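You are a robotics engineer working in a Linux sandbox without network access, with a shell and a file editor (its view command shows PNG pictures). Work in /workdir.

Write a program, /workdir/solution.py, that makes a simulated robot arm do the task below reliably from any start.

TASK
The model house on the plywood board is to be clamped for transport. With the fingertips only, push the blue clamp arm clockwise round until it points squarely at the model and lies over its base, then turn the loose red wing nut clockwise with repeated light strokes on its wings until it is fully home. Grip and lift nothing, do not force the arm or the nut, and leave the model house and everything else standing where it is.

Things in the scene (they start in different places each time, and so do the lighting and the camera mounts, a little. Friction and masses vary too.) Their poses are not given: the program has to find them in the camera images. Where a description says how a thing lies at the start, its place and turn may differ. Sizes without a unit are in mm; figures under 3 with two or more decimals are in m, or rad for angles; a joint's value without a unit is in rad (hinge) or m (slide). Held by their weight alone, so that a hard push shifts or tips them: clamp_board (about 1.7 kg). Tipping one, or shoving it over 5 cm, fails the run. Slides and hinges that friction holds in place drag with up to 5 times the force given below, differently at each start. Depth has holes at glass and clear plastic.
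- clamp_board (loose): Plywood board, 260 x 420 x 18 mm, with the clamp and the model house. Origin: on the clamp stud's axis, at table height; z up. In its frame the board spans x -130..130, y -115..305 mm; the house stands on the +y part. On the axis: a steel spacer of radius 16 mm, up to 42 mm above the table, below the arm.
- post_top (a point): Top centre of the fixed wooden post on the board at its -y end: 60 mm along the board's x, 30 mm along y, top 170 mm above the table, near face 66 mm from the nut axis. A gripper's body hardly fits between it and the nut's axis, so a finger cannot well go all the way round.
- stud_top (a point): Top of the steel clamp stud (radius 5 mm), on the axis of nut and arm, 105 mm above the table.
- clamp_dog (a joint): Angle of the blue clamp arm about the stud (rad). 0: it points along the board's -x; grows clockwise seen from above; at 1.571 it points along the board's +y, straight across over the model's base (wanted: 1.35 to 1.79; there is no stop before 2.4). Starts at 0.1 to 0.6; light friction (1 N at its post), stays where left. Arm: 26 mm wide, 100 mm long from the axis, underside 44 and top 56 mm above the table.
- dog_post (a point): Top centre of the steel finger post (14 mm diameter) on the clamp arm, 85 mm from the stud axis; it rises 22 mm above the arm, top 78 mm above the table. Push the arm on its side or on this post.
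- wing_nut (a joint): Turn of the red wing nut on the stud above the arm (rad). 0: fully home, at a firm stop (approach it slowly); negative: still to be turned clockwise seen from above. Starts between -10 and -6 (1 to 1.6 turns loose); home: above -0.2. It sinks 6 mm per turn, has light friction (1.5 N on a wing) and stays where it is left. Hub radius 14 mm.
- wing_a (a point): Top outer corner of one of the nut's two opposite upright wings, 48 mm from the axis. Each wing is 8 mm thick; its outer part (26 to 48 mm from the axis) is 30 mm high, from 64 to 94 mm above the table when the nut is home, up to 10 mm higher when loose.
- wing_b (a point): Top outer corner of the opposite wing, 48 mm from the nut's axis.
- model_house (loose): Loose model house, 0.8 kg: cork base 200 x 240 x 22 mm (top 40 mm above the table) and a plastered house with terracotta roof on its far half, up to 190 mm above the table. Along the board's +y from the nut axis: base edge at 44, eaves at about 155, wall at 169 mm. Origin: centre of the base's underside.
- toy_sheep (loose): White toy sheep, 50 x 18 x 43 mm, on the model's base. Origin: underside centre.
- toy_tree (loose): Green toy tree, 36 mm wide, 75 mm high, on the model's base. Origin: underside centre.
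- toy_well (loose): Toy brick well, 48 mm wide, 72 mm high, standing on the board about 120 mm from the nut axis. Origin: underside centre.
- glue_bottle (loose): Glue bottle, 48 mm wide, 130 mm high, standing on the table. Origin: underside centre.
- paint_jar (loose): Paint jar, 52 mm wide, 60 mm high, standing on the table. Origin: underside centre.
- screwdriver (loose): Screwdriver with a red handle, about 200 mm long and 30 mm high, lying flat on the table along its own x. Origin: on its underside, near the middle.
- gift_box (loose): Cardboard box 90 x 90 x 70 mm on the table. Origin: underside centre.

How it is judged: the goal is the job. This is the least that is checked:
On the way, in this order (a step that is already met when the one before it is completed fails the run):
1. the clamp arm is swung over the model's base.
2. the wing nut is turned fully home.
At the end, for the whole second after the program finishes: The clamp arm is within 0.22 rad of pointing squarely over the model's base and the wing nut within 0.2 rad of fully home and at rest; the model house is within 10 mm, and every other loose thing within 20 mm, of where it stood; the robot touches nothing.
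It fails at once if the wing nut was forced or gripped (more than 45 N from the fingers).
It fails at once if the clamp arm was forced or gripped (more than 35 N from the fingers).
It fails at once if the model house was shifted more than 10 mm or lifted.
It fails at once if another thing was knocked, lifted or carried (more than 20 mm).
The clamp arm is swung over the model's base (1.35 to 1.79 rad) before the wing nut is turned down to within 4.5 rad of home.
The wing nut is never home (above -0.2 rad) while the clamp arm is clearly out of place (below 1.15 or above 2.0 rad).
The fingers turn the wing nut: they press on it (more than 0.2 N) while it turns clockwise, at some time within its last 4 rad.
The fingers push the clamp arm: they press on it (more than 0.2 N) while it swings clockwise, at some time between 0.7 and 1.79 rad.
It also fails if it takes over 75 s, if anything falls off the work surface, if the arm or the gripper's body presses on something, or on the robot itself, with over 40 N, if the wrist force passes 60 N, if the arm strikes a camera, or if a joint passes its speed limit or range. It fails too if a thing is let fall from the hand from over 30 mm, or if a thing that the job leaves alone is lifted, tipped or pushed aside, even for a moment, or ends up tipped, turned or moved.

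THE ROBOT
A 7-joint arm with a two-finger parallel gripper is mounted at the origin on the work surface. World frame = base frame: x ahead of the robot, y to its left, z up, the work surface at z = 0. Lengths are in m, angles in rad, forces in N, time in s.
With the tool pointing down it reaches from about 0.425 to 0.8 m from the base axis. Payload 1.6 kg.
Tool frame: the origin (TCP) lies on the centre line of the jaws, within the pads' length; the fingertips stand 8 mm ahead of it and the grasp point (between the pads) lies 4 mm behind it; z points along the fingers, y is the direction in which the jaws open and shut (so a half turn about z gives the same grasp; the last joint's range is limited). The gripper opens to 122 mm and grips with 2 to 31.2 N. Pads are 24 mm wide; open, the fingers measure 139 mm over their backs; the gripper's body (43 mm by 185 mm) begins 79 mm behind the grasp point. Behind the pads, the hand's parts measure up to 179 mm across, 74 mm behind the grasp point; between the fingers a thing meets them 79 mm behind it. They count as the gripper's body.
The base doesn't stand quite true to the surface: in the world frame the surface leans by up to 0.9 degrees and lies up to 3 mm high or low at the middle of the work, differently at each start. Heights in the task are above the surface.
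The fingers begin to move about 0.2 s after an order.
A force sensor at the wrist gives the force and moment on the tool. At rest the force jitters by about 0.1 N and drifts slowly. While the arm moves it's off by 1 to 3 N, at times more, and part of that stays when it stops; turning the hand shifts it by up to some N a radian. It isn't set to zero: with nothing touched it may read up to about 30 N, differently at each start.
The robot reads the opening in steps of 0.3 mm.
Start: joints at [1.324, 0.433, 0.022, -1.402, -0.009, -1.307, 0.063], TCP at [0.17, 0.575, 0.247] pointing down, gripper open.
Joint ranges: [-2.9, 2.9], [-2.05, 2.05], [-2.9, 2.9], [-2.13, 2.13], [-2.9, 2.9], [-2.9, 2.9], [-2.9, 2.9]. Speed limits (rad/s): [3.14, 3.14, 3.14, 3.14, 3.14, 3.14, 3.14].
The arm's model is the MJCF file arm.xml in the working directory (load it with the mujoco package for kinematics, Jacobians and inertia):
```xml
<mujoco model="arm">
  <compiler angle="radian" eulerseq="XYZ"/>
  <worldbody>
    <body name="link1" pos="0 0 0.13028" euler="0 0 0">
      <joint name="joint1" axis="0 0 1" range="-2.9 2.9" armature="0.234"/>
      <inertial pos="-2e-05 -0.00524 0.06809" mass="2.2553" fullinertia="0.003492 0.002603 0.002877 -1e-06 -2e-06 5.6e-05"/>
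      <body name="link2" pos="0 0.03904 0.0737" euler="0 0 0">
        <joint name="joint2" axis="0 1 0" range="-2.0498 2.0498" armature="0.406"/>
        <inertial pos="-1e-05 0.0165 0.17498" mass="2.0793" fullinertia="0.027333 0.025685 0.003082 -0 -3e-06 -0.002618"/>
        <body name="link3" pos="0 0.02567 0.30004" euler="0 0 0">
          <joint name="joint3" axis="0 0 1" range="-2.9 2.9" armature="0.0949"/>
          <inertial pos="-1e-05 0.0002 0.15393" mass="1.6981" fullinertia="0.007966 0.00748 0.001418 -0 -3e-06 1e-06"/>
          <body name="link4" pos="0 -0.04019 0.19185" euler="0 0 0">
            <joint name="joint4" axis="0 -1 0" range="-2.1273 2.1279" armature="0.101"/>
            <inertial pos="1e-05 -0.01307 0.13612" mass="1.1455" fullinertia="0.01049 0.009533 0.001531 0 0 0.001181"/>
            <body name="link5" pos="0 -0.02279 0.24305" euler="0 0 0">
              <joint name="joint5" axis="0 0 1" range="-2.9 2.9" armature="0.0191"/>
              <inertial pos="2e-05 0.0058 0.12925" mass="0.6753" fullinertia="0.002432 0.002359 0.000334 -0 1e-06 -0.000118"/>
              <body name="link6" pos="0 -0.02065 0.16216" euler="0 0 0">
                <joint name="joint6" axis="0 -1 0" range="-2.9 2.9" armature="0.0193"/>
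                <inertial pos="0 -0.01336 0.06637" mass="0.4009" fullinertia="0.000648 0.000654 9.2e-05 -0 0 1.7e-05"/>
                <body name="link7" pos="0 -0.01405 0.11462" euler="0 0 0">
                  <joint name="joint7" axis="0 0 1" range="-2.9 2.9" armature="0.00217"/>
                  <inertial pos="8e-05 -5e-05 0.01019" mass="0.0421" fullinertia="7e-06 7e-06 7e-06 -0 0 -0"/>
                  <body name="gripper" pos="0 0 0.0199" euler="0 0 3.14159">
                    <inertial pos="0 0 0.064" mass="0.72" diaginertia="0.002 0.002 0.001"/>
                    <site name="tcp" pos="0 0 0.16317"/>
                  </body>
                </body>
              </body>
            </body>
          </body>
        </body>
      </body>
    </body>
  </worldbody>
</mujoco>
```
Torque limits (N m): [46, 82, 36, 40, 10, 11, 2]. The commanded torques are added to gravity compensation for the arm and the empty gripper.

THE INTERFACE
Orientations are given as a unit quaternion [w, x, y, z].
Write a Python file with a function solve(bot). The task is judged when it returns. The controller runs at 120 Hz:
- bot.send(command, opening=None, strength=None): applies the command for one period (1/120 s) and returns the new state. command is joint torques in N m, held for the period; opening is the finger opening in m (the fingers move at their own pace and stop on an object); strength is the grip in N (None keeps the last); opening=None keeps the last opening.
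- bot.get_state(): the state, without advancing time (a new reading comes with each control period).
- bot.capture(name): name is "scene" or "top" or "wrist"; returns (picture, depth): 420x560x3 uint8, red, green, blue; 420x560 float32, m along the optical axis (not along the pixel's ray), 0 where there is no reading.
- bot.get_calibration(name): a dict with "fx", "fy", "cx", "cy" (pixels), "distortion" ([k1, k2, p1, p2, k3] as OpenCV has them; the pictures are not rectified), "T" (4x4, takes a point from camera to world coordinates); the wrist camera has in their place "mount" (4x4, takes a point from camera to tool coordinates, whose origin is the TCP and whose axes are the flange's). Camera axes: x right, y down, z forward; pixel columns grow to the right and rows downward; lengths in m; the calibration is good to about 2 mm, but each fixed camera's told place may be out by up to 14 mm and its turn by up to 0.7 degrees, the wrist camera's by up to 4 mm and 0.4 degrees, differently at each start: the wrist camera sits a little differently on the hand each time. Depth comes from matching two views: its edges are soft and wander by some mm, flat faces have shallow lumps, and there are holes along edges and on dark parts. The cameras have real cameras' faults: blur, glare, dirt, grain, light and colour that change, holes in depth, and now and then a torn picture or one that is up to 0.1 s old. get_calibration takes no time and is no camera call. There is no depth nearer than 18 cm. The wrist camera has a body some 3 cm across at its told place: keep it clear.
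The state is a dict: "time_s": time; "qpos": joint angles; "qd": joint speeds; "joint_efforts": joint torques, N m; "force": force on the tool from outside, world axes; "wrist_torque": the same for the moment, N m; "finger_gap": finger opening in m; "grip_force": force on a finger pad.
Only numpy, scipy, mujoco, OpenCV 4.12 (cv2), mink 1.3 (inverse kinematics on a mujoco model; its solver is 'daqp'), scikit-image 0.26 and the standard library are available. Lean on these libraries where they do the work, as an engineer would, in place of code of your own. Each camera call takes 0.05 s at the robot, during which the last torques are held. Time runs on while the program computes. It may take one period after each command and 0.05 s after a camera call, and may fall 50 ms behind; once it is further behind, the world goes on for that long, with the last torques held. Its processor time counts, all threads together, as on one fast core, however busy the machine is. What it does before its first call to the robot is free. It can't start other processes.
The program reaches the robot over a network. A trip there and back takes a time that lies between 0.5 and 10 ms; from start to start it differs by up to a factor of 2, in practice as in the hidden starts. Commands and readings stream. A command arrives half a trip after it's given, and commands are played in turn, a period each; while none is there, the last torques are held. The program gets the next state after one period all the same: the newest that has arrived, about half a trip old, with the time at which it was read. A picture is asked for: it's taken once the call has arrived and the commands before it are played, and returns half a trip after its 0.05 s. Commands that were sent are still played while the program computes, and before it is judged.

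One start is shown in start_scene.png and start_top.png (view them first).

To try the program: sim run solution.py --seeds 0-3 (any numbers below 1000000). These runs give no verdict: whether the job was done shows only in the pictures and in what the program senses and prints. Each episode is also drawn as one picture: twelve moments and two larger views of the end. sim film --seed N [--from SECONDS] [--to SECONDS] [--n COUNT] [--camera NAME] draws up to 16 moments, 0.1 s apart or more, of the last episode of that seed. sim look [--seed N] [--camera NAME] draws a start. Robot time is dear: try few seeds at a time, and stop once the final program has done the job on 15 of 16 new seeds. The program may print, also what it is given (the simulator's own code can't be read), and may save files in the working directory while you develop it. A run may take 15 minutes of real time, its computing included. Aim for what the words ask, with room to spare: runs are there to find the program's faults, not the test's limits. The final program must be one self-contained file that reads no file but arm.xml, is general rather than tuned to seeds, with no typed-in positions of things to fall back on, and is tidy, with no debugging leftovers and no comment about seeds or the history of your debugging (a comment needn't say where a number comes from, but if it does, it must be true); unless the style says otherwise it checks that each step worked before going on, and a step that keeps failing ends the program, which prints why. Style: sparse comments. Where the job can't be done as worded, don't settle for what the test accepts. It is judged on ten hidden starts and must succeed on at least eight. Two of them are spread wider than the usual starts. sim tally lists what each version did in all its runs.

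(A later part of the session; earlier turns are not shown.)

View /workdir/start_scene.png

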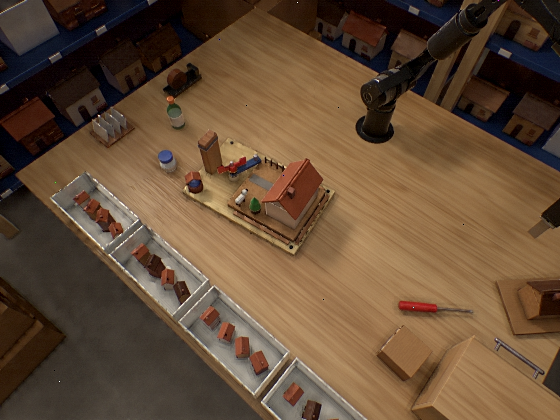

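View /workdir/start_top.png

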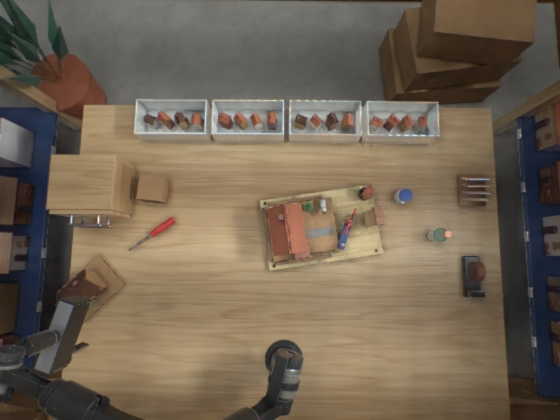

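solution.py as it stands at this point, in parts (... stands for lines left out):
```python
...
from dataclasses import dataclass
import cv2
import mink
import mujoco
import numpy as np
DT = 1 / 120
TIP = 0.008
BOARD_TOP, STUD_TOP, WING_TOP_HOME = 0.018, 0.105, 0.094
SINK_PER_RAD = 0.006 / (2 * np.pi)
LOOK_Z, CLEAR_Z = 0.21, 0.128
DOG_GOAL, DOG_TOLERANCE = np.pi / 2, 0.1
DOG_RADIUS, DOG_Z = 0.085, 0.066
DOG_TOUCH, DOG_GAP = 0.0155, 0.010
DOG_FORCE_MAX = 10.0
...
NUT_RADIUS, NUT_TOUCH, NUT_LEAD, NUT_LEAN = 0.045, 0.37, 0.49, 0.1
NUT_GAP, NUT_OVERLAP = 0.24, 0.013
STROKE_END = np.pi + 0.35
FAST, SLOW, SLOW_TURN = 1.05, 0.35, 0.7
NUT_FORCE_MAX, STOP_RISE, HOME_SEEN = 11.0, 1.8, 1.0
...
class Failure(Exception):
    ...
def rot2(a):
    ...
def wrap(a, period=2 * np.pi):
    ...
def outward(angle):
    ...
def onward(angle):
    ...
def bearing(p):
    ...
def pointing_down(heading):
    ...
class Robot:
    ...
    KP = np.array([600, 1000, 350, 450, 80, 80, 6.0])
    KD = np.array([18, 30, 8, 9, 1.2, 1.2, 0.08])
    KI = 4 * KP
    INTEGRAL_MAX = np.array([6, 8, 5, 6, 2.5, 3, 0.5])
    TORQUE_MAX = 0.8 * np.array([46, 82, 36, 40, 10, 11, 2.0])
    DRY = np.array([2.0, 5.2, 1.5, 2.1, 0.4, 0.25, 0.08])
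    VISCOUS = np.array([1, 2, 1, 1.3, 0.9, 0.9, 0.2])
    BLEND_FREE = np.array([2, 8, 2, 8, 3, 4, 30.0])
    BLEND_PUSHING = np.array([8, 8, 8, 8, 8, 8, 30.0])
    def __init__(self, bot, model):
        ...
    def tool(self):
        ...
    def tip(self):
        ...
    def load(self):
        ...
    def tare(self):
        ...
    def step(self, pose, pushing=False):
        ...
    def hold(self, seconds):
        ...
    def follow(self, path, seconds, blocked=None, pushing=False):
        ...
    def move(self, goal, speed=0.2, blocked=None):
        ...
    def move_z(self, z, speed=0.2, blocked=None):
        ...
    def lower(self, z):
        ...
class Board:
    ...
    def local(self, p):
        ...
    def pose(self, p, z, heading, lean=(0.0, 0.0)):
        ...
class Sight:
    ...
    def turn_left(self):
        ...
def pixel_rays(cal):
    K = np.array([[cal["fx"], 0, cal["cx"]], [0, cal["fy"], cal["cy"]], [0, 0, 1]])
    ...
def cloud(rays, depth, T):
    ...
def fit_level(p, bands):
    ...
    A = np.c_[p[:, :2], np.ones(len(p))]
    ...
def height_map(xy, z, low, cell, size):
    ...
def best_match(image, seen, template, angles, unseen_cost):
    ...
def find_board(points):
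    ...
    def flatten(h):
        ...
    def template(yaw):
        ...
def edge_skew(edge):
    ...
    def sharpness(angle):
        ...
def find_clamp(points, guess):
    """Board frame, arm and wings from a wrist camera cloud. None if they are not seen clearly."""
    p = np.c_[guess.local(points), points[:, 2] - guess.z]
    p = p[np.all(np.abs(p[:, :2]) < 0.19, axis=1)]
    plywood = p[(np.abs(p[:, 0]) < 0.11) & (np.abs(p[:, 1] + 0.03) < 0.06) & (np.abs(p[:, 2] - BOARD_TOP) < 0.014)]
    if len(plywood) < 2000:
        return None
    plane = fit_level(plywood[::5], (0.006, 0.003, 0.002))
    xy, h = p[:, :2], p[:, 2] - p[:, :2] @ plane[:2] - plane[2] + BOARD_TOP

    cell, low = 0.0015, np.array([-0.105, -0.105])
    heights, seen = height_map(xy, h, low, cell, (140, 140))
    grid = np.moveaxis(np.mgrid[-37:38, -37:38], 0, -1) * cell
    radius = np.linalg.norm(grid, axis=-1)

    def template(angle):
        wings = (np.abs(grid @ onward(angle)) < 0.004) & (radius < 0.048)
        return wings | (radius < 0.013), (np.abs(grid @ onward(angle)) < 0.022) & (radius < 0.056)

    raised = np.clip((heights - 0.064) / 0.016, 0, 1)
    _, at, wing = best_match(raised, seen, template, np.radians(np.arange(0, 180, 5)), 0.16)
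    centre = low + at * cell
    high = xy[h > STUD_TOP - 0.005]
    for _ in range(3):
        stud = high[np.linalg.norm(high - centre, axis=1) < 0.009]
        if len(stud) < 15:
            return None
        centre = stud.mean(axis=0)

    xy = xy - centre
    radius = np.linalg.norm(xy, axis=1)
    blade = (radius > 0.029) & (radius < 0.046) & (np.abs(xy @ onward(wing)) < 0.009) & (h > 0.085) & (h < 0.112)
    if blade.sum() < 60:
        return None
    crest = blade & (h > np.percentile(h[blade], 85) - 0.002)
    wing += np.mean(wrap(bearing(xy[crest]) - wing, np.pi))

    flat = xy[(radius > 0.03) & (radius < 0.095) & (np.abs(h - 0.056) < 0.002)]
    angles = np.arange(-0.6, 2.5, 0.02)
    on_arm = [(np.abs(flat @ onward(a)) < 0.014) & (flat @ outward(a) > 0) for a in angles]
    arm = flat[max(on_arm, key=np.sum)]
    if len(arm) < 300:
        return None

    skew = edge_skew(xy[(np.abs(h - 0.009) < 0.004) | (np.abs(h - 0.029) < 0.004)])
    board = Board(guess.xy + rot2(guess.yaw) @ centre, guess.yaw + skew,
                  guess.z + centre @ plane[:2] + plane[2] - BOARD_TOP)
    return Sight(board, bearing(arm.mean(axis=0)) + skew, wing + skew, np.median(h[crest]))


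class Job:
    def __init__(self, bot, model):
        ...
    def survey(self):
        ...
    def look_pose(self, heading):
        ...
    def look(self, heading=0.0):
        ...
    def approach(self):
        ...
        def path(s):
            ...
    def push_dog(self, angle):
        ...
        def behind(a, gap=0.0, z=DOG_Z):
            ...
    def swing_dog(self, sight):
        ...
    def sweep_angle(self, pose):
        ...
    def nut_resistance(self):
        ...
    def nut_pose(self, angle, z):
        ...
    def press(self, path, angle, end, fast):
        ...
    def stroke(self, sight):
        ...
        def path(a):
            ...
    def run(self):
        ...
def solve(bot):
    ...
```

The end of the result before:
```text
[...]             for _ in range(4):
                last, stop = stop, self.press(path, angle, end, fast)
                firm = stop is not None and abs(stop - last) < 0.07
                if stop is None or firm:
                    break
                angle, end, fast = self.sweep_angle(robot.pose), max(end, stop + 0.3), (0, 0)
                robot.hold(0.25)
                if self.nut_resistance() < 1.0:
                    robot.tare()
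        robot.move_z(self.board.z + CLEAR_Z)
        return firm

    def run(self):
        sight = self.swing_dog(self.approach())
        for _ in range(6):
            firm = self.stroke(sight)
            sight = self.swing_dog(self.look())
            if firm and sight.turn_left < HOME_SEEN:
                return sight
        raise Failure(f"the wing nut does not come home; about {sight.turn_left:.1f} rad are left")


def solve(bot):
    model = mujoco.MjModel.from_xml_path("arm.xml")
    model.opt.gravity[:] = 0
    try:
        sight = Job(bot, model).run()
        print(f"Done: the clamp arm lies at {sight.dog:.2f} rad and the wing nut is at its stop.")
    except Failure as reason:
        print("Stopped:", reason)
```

```bash
cd /workdir; sim run dev.py --seeds 101-108 | grep -v -e drawn -e data/ | cut -c1-130
```

```text
seed 101: ran (46.62 s, 0.24 s of it while the program computed)
  peaks (forces smoothed over 0.04 s; joint_speed as a share of its limit): {'wrist_N': 6.02, 'joint_speed': 0.76}
  printed:
      3.7 look xy [ 501.4 -192.1] yaw -0.421 z 0.4 dog 0.575 wing 2.293 left 6.30
      6.6 look xy [ 500.6 -187.4] yaw -0.426 z 0.3 dog 0.566 wing 2.295 left 6.33
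     15.2 look xy [ 501.4 -189.3] yaw -0.431 z 0.3 dog 1.567 wing 2.280 left 6.39
          stroke False drag 1.3 max 1.9 end 3.51 r 43..47 presses 1
     22.5 look xy [ 501.  -189.7] yaw -0.426 z 0.4 dog 1.577 wing 0.376 left 5.15
          stroke False drag 1.5 max 2.7 end 3.48 r 43..47 presses 1
     32.0 look xy [ 501.2 -189.3] yaw -0.431 z 0.4 dog 1.573 wing 0.366 left 2.10
          stroke True drag 1.4 max 3.3 end 3.15 r 41..47 presses 2
     45.2 look xy [ 501.  -189.8] yaw -0.426 z 0.4 dog 1.576 wing 3.132 left -0.89
    Done: the clamp arm lies at 1.58 rad and the wing nut is at its stop.
seed 102: ran (55.48 s, 0.17 s of it while the program computed)
  peaks (forces smoothed over 0.04 s; joint_speed as a share of its limit): {'wrist_N': 4.62, 'joint_speed': 0.76}
  printed:
      3.2 look xy [556.1  47.4] yaw -0.107 z -5.3 dog 0.280 wing 0.003 left 8.79
      6.1 look xy [554.8  44.8] yaw -0.112 z -5.1 dog 0.257 wing 3.136 left 8.87
     15.5 look xy [555.7  46.7] yaw -0.112 z -5.1 dog 1.559 wing 3.139 left 9.00
          stroke False drag None max 2.0 end 3.52 r 43..50 presses 1
     22.4 look xy [555.9  46.4] yaw -0.117 z -5.1 dog 1.552 wing 0.358 left 8.67
          stroke False drag 1.6 max 2.5 end 3.50 r 44..48 presses 1
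     31.8 look xy [556.3  46.6] yaw -0.112 z -5.1 dog 1.545 wing 0.397 left 5.50
          stroke False drag 1.6 max 2.1 end 3.47 r 42..48 presses 1
     41.3 look xy [555.7  46.3] yaw -0.112 z -5.1 dog 1.559 wing 0.370 left 2.36
          stroke True drag 1.7 max 3.6 end 3.13 r 42..46 presses 2
     54.0 look xy [556.4  46.5] yaw -0.112 z -5.1 dog 1.548 wing 0.001 left -0.70
    Done: the clamp arm lies at 1.55 rad and the wing nut is at its stop.
seed 103: ran (47.99 s, 0.2 s of it while the program computed)
  peaks (forces smoothed over 0.04 s; joint_speed as a share of its limit): {'wrist_N': 4.06, 'joint_speed': 0.74}
  printed:
      3.4 look xy [ 589.9 -109.7] yaw 0.212 z -2.5 dog 0.463 wing 0.559 left 8.08
      6.3 look xy [ 584.2 -108.1] yaw 0.207 z -2.6 dog 0.404 wing 0.554 left 8.38
     15.3 look xy [ 586.6 -109.2] yaw 0.207 z -2.6 dog 1.577 wing 0.557 left 8.25
          stroke False drag 1.4 max 2.4 end 3.50 r 43..47 presses 1
     24.5 look xy [ 586.8 -109.2] yaw 0.207 z -2.6 dog 1.570 wing 0.397 left 5.33
          stroke False drag 1.4 max 2.1 end 3.48 r 43..48 presses 1
     34.0 look xy [ 586.8 -108.9] yaw 0.207 z -2.6 dog 1.570 wing 0.380 left 2.41
          stroke True drag 1.5 max 3.4 end 3.16 r 41..49 presses 2
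     46.5 look xy [ 586.3 -109.2] yaw 0.207 z -2.6 dog 1.579 wing 0.002 left -0.65
    Done: the clamp arm lies at 1.58 rad and the wing nut is at its stop.
seed 104: ran (46.14 s, 0.23 s of it while the program computed)
  peaks (forces smoothed over 0.04 s; joint_speed as a share of its limit): {'wrist_N': 4.07, 'joint_speed': 0.76}
  printed:
      3.3 look xy [475.6  11. ] yaw -0.456 z 0.2 dog 0.436 wing 2.116 left 6.71
      6.2 look xy [475.8  14.5] yaw -0.456 z 0.1 dog 0.414 wing 2.105 left 6.90
     15.2 look xy [475.9  12.7] yaw -0.461 z 0.1 dog 1.558 wing 2.102 left 6.78
          stroke False drag 1.5 max 2.2 end 3.49 r 43..47 presses 1
     22.6 look xy [475.6  12.8] yaw -0.456 z 0.1 dog 1.572 wing 0.365 left 5.63
          stroke False drag 1.5 max 2.5 end 3.50 r 44..46 presses 1
     32.2 look xy [475.8  13.1] yaw -0.461 z 0.1 dog 1.564 wing 0.362 left 2.47
          stroke True drag 1.2 max 3.3 end 3.15 r 44..47 presses 2
     44.7 look xy [476.2  13.5] yaw -0.461 z 0.2 dog 1.566 wing 3.137 left -0.45
    Done: the clamp arm lies at 1.57 rad and the wing nut is at its stop.
seed 105: ran (48.19 s, 0.18 s of it while the program computed)
  peaks (forces smoothed over 0.04 s; joint_speed as a share of its limit): {'wrist_N': 4.5, 'joint_speed': 0.75}
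  printed:
      3.3 look xy [513.9 -15.6] yaw 0.092 z 2.4 dog 0.466 wing 0.320 left 8.72
      6.2 look xy [505.4 -18.1] yaw 0.087 z 2.4 dog 0.446 wing 0.310 left 8.85
     15.1 look xy [509.6 -16.3] yaw 0.092 z 2.4 dog 1.565 wing 0.318 left 8.82
          stroke False drag 1.6 max 2.1 end 3.50 r 44..47 presses 1
     24.6 look xy [509.8 -16.4] yaw 0.087 z 2.4 dog 1.560 wing 0.352 left 5.56
          stroke False drag 1.5 max 2.2 end 3.50 r 43..47 presses 1
     34.2 look xy [509.5 -16.7] yaw 0.092 z 2.4 dog 1.572 wing 0.353 left 2.51
          stroke True drag 1.7 max 3.5 end 3.17 r 42..48 presses 2
     46.8 look xy [509.5 -16.2] yaw 0.082 z 2.4 dog 1.557 wing 0.005 left -0.48
    Done: the clamp arm lies at 1.56 rad and the wing nut is at its stop.
seed 106: ran (46.7 s, 0.17 s of it while the program computed)
  peaks (forces smoothed over 0.04 s; joint_speed as a share of its limit): {'wrist_N': 4.21, 'joint_speed': 0.75}
  printed:
      3.5 look xy [ 580.  -129.5] yaw -0.190 z -0.3 dog 0.241 wing 3.022 left 5.95
      6.4 look xy [ 577.8 -130.3] yaw -0.190 z -0.3 dog 0.259 wing 3.027 left 5.98
     15.8 look xy [ 578.4 -129.9] yaw -0.190 z -0.3 dog 1.583 wing 3.038 left 5.98
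          stroke False drag 1.1 max 1.4 end 3.49 r 41..49 presses 1
     22.8 look xy [ 578.4 -129. ] yaw -0.190 z -0.3 dog 1.586 wing 0.365 left 5.48
          stroke False drag 1.5 max 2.3 end 3.51 r 43..48 presses 1
     32.3 look xy [ 578.3 -129.7] yaw -0.195 z -0.3 dog 1.578 wing 0.381 left 2.25
          stroke True drag 1.8 max 3.6 end 3.14 r 42..48 presses 2
     45.3 look xy [ 578.5 -129.6] yaw -0.195 z -0.4 dog 1.580 wing 0.009 left -0.38
    Done: the clamp arm lies at 1.58 rad and the wing nut is at its stop.
seed 107: ran (48.8 s, 0.18 s of it while the program computed)
  peaks (forces smoothed over 0.04 s; joint_speed as a share of its limit): {'wrist_N': 4.36, 'joint_speed': 0.76}
  printed:
      3.4 look xy [564.3 -89.5] yaw 0.050 z -2.6 dog 0.334 wing 0.162 left 8.90
      6.3 look xy [561.9 -91.2] yaw 0.045 z -2.7 dog 0.333 wing 0.153 left 9.01
     15.5 look xy [562.3 -90.1] yaw 0.045 z -2.6 dog 1.582 wing 0.158 left 9.03
          stroke False drag 1.7 max 2.4 end 3.50 r 43..47 presses 1
     25.3 look xy [562.3 -89.8] yaw 0.040 z -2.6 dog 1.576 wing 0.382 left 5.54
          stroke False drag 1.7 max 2.4 end 3.48 r 44..47 presses 1
     34.8 look xy [562.6 -90.1] yaw 0.045 z -2.6 dog 1.570 wing 0.354 left 2.58
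          stroke True drag 1.6 max 3.5 end 3.17 r 39..50 presses 2
     47.4 look xy [562.7 -90.2] yaw 0.045 z -2.6 dog 1.568 wing 0.003 left -0.38
    Done: the clamp arm lies at 1.57 rad and the wing nut is at its stop.
seed 108: ran (48.11 s, 0.16 s of it while the program computed)
  peaks (forces smoothed over 0.04 s; joint_speed as a share of its limit): {'wrist_N': 5.47, 'joint_speed': 0.76}
  printed:
      3.4 look xy [619.5 -58. ] yaw 0.003 z 2.4 dog 0.653 wing 0.933 left 7.58
      6.2 look xy [618.5 -53. ] yaw -0.007 z 2.5 dog 0.627 wing 0.930 left 7.56
     14.6 look xy [619. -56.] yaw -0.067 z 2.5 dog 1.528 wing 0.866 left 7.46
          stroke False drag 1.6 max 2.5 end 3.49 r 44..48 presses 1
     23.2 look xy [618.5 -55.7] yaw -0.072 z 2.5 dog 1.544 wing 0.399 left 4.95
          stroke False drag 1.7 max 2.4 end 3.50 r 44..47 presses 1
     32.7 look xy [619.  -55.6] yaw -0.067 z 2.5 dog 1.539 wing 0.395 left 1.68
          stroke True drag 1.6 max 3.5 end 3.15 r 42..48 presses 2
     46.7 look xy [619.1 -55.7] yaw -0.072 z 2.5 dog 1.525 wing 0.011 left -0.95
    Done: the clamp arm lies at 1.52 rad and the wing nut is at its stop.
8 run
```

```bash
cd /workdir; cp solution.py old.py; python - <<'E'
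s=open('solution.py').read()
a="""    skew = edge_skew(xy[(np.abs(h - 0.009) < 0.004) | (np.abs(h - 0.029) < 0.004)])
"""
b="""    board_rim = (np.abs(h - 0.011) < 0.004) & (np.abs(xy[:, 0]) < 0.14) & (xy[:, 1] > -0.125)
    base_rim = (np.abs(h - 0.029) < 0.004) & (np.abs(xy[:, 0]) < 0.11) & (xy[:, 1] > 0.025)
    skew = edge_skew(xy[board_rim | base_rim])
"""
assert a in s; open('solution.py','w').write(s.replace(a,b))
E
cat > t14.py <<'E'
import pickle,glob,numpy as np,cv2
import solution as N, old as O
from multiprocessing import Pool
def vis(f):
    d=pickle.load(open(f,'rb')); V=d['views']; r=O.find_clamp(V[-1][0],O.Board(*V[-1][1])); ref=r.board.yaw; rng=np.random.default_rng(1)
    o=[O.find_clamp(P,O.Board(*g)).board.yaw-ref for P,g in V]
    n=[N.find_clamp(P,N.Board(*g)).board.yaw-ref for P,g in V]
    p=[N.find_clamp(P,N.Board(g[0],ref+e,g[2])).board.yaw-ref for P,g in V[:3] for e in (-.1,.1)]
    if max(np.abs(o))>.04:
        P,g=V[0]; B=r.board; xy=B.local(P); h=P[:,2]-B.z; im=np.full((800,800,3),255,'u1')
        for m,c in ((abs(h-.009)<.004,(255,0,0)),(abs(h-.029)<.004,(0,0,255))):
            k=m&(abs(xy)<.199).all(1); im[(400-xy[k,1]*2000).astype(int),(400+xy[k,0]*2000).astype(int)]=c
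        cv2.imwrite('m.png',im)
    return [round(float(np.abs(x).max()),3) for x in (o,n,p)]
with Pool(4) as p: print(*p.map(vis,sorted(glob.glob('data/r_*'))[-15:]),sep='\n')
E
python t14.py
```

View /workdir/m.png

```text
[0.005, 0.005, 0.01]
[0.01, 0.01, 0.015]
[0.005, 0.005, 0.005]
[0.005, 0.005, 0.01]
[0.005, 0.005, 0.01]
[0.01, 0.01, 0.01]
[0.005, 0.005, 0.015]
[0.005, 0.005, 0.01]
[0.005, 0.005, 0.005]
[0.005, 0.005, 0.005]
[0.005, 0.005, 0.01]
[0.01, 0.01, 0.015]
[0.005, 0.01, 0.01]
[0.005, 0.005, 0.01]
[0.075, 0.005, 0.005]
```

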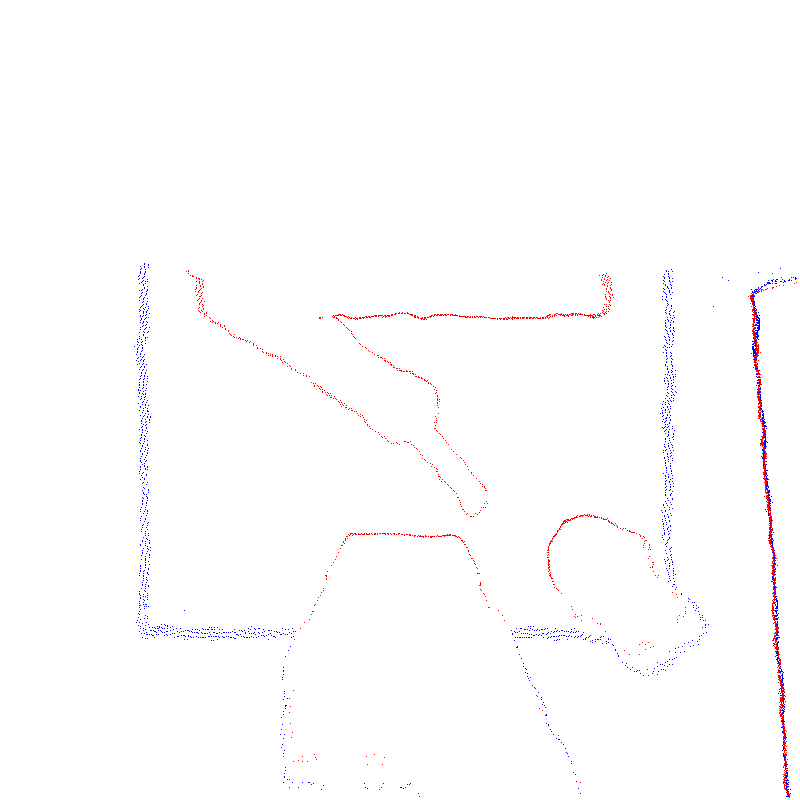

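```bash
cd /workdir; cat solution.py devtail.py > dev.py; sim run dev.py --seeds 201-212 > final.log; python - <<'E'
import re,numpy as np
for b in re.split(r'(?=seed \d+: )',open('final.log').read())[1:]:
    V=np.array([[float(x) for x in m] for m in re.findall(r'look xy \[\s*(\S+)\s+(\S+)\s*\] yaw (\S+) z \S+ dog (\S+) wing (\S+) left (\S+)',b)])
    print(b.split('\n')[0][:24],re.search(r"wrist_N': ([\d.]+)",b)[1],'xy',V[-1,:3],'shift %.1f'%np.linalg.norm(V[2:,:2]-V[:2,:2].mean(0),axis=1).max(),'dyaw %.3f'%np.ptp(V[:,2]),'dog',V[0,3],V[-1,3],'wing',V[-1,4],'left',V[0,5],V[-1,5],'presses',re.findall(r'presses (\d)',b),'drag',re.findall(r'drag (\S+)',b)[-1],'None looks',b.count('look None'),re.findall(r'(Done|Stopped.*)',b))
E
sim run solution.py --seeds 301-304
```

```text
seed 201: ran (47.73 s,  6.15 xy [ 5.058e+02 -1.173e+02  7.700e-02] shift 0.9 dyaw 0.010 dog 0.223 1.589 wing 0.015 left 7.28 -0.55 presses ['1', '1', '2'] drag 1.8 None looks 0 ['Done']
seed 202: ran (55.34 s,  5.18 xy [ 5.452e+02 -5.260e+01 -2.000e-02] shift 0.9 dyaw 0.005 dog 0.404 1.563 wing 3.124 left 9.04 -0.47 presses ['1', '1', '1', '2'] drag 1.7 None looks 0 ['Done']
seed 203: ran (47.55 s,  3.94 xy [ 5.659e+02 -1.214e+02  4.700e-02] shift 0.7 dyaw 0.005 dog 0.517 1.574 wing 0.009 left 8.62 -0.34 presses ['1', '1', '2'] drag 1.6 None looks 0 ['Done']
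seed 204: ran (47.0 s, 0 3.77 xy [ 6.325e+02 -5.000e+01  5.200e-02] shift 1.3 dyaw 0.010 dog 0.393 1.561 wing 0.017 left 5.43 -0.67 presses ['1', '1', '2'] drag 1.9 None looks 0 ['Done']
seed 205: ran (45.57 s,  5.14 xy [ 4.924e+02 -1.963e+02 -4.510e-01] shift 0.5 dyaw 0.005 dog 0.572 1.574 wing 3.14 left 7.17 0.11 presses ['1', '1', '2'] drag 1.5 None looks 0 ['Done']
seed 206: ran (45.09 s,  4.74 xy [5.702e+02 3.200e+00 5.200e-02] shift 1.3 dyaw 0.010 dog 0.469 1.587 wing 0.012 left 6.36 -0.08 presses ['1', '1', '2'] drag 1.6 None looks 0 ['Done']
seed 207: ran (47.58 s,  5.27 xy [ 5.641e+02 -1.367e+02 -1.000e-02] shift 0.7 dyaw 0.005 dog 0.262 1.574 wing 3.133 left 7.81 -0.31 presses ['1', '1', '2'] drag 1.3 None looks 0 ['Done']
seed 208: ran (49.01 s,  4.77 xy [5.976e+02 1.010e+01 3.890e-01] shift 0.7 dyaw 0.010 dog 0.441 1.566 wing 3.141 left 8.92 -0.15 presses ['1', '1', '2'] drag 1.6 None looks 0 ['Done']
seed 209: ran (46.85 s,  4.52 xy [ 5.478e+02 -1.770e+01 -3.500e-02] shift 1.1 dyaw 0.010 dog 0.306 1.555 wing 0.002 left 6.88 -0.09 presses ['1', '1', '2'] drag 1.7 None looks 0 ['Done']
seed 210: ran (55.55 s,  4.12 xy [ 5.305e+02 -1.144e+02 -2.000e-02] shift 0.5 dyaw 0.010 dog 0.439 1.586 wing 3.133 left 9.3 -0.02 presses ['1', '1', '1', '2'] drag 1.7 None looks 0 ['Done']
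seed 211: ran (38.66 s,  4.26 xy [ 5.602e+02 -7.000e+00  2.270e-01] shift 0.7 dyaw 0.005 dog 0.45 1.575 wing 3.138 left 5.83 -0.3 presses ['1', '2'] drag 1.5 None looks 0 ['Done']
seed 212: ran (56.61 s,  4.05 xy [ 6.188e+02 -4.770e+01  1.950e-01] shift 1.1 dyaw 0.010 dog 0.107 1.556 wing 0.002 left 9.28 -0.21 presses ['1', '1', '1', '2'] drag 1.7 None looks 0 ['Done']
seed 301: ran (47.14 s, 0.29 s of it while the program computed)
  peaks (forces smoothed over 0.04 s; joint_speed as a share of its limit): {'wrist_N': 5.7, 'joint_speed': 0.75}
  printed:
    Done: the clamp arm lies at 1.58 rad and the wing nut is at its stop.
seed 302: ran (47.38 s, 0.23 s of it while the program computed)
  peaks (forces smoothed over 0.04 s; joint_speed as a share of its limit): {'wrist_N': 6.29, 'joint_speed': 0.76}
  printed:
    Done: the clamp arm lies at 1.57 rad and the wing nut is at its stop.
seed 303: ran (38.87 s, 0.2 s of it while the program computed)
  peaks (forces smoothed over 0.04 s; joint_speed as a share of its limit): {'wrist_N': 5.93, 'joint_speed': 0.76}
  printed:
    Done: the clamp arm lies at 1.57 rad and the wing nut is at its stop.
seed 304: ran (47.31 s, 0.29 s of it while the program computed)
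  peaks (forces smoothed over 0.04 s; joint_speed as a share of its limit): {'wrist_N': 5.35, 'joint_speed': 0.75}
  printed:
    Done: the clamp arm lies at 1.56 rad and the wing nut is at its stop.
seed 301 drawn, picture: /workdir/pics/film_41_301.png
seed 302 drawn, picture: /workdir/pics/film_41_302.png
seed 303 drawn, picture: /workdir/pics/film_41_303.png
seed 304 drawn, picture: /workdir/pics/film_41_304.png
4 run
```

```bash
cd /workdir; python -c "
import cv2,numpy as np,glob
fs=sorted(glob.glob('pics/film_*_2[01][0-9].png'),key=lambda f:f[-7:])+sorted(glob.glob('pics/film_*_30?.png')); print(fs)
im=[cv2.resize(cv2.imread(f)[675:,:600],(450,338)) for f in fs]
im+=[im[0]*0]*(-len(im)%4)
cv2.imwrite('m.png',np.vstack([np.hstack(im[i:i+4]) for i in range(0,len(im),4)]))"; sim tally | tail -30
```

View /workdir/m.png

View /workdir/pics/film_41_302.png

```text
['pics/film_37_201.png', 'pics/film_37_202.png', 'pics/film_37_203.png', 'pics/film_37_204.png', 'pics/film_37_205.png', 'pics/film_37_206.png', 'pics/film_37_207.png', 'pics/film_37_208.png', 'pics/film_37_209.png', 'pics/film_37_210.png', 'pics/film_37_211.png', 'pics/film_37_212.png', 'pics/film_41_301.png', 'pics/film_41_302.png', 'pics/film_41_303.png', 'pics/film_41_304.png']
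version 1, grab.py: 5 runs, on seeds 1-5; peak wrist force 2 N, highest fall 0 mm, largest shift of a thing to be left alone 0 mm
version 2, p1.py: 1 runs, on seeds 1; peak wrist force 6 N, highest fall 0 mm, largest shift of a thing to be left alone 0 mm
version 3, dev.py: 1 runs, on seeds 1; peak wrist force 8 N, highest fall 0 mm, largest shift of a thing to be left alone 1 mm
version 4, dev.py: 3 runs, on seeds 2-4; peak wrist force 16 N, highest fall 0 mm, largest shift of a thing to be left alone 7 mm
version 5, dev.py: 3 runs, on seeds 3-5; peak wrist force 7 N, highest fall 0 mm, largest shift of a thing to be left alone 0 mm
version 6, dev.py: 12 runs, on seeds 10-13,101-108; peak wrist force 6 N, highest fall 0 mm, largest shift of a thing to be left alone 0 mm
version 7, dev.py: 12 runs, on seeds 201-212; peak wrist force 6 N, highest fall 0 mm, largest shift of a thing to be left alone 0 mm
version 8, solution.py as it stands: 4 runs, on seeds 301-304; peak wrist force 6 N, highest fall 0 mm, largest shift of a thing to be left alone 0 mm
```

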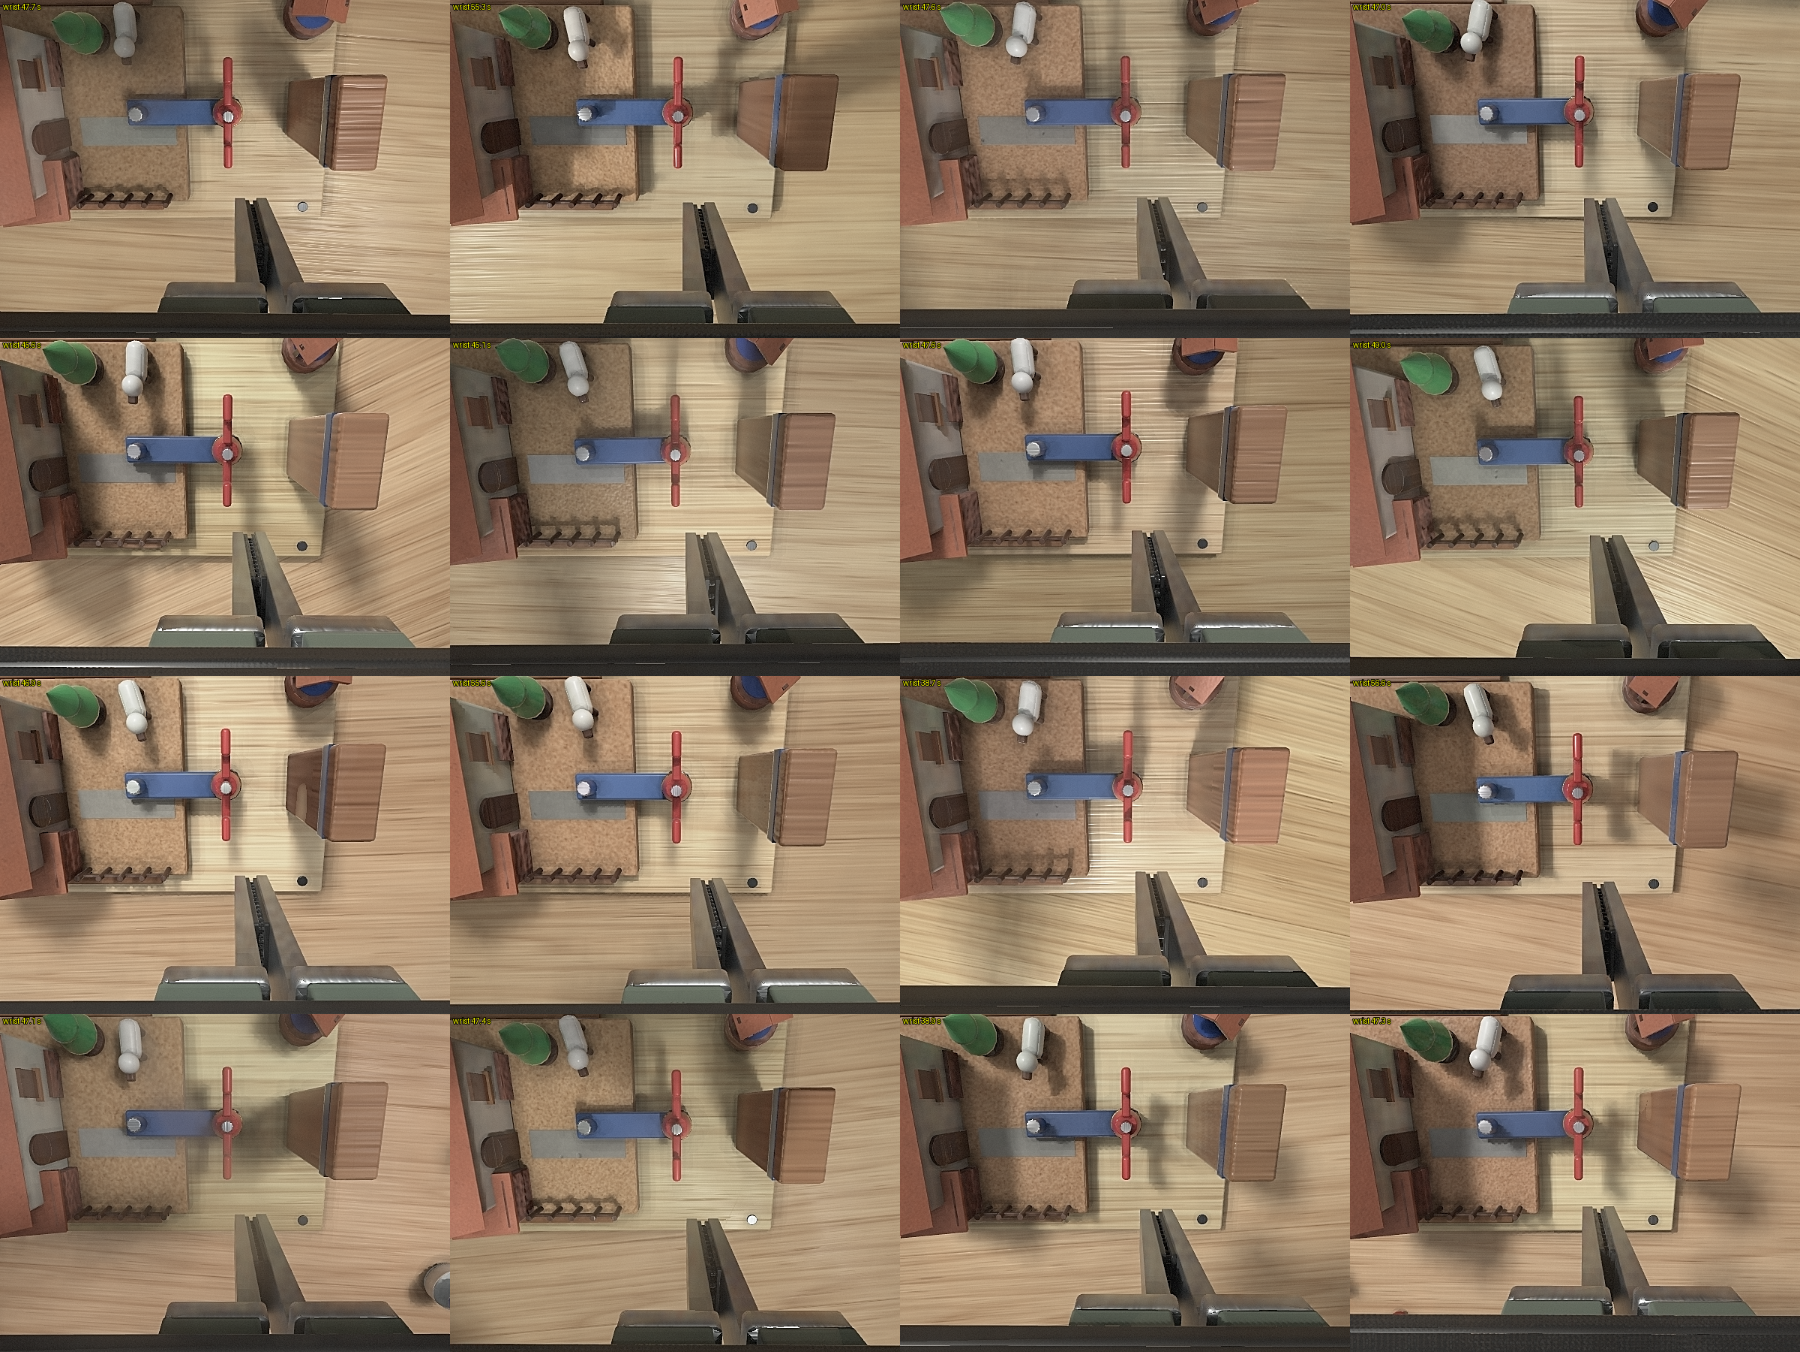

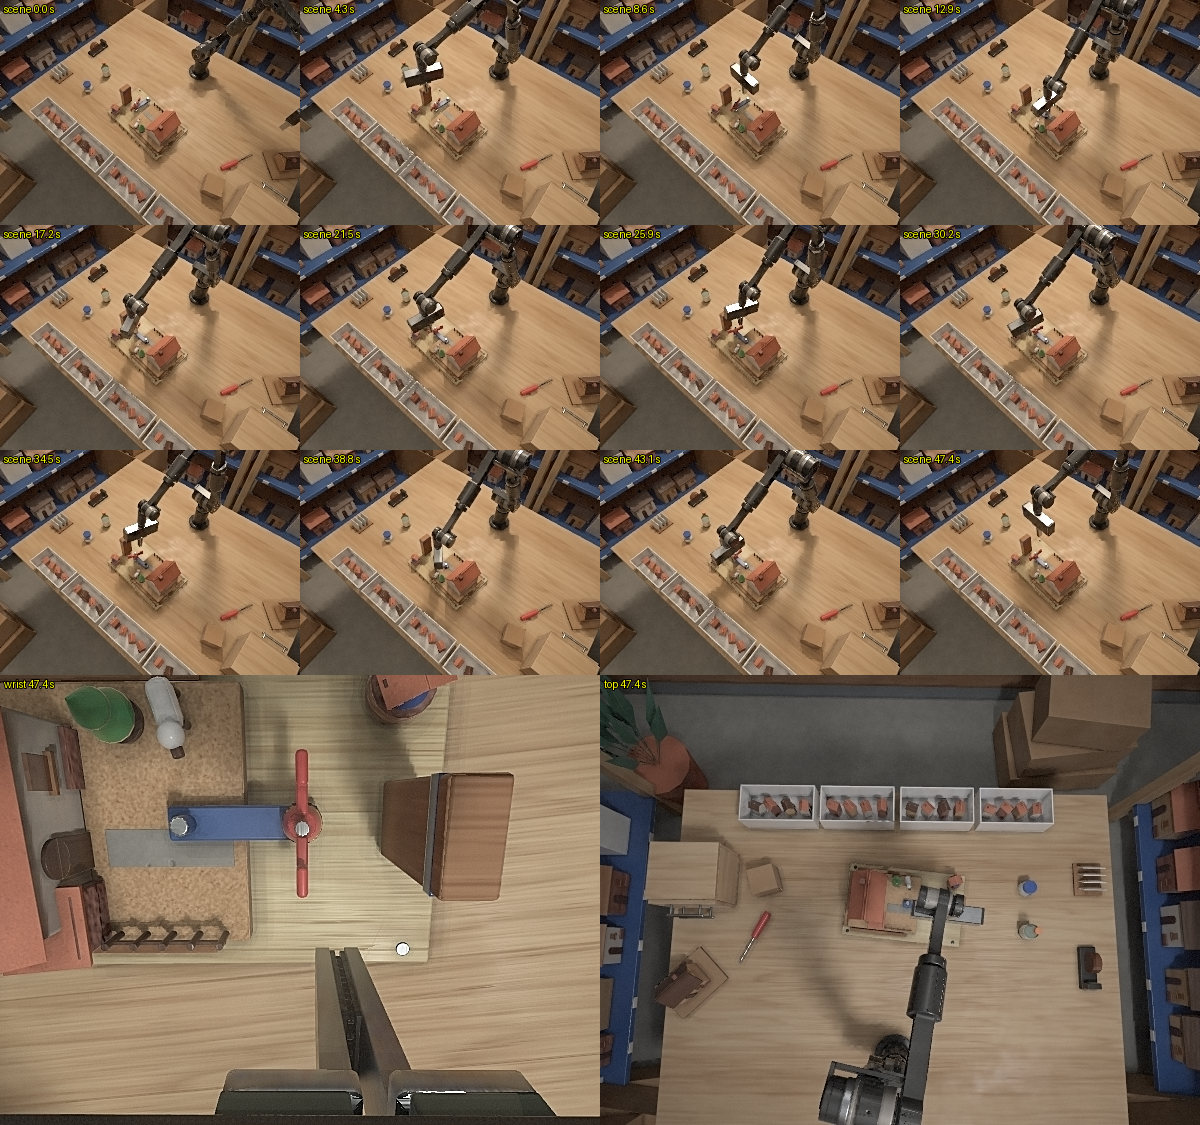

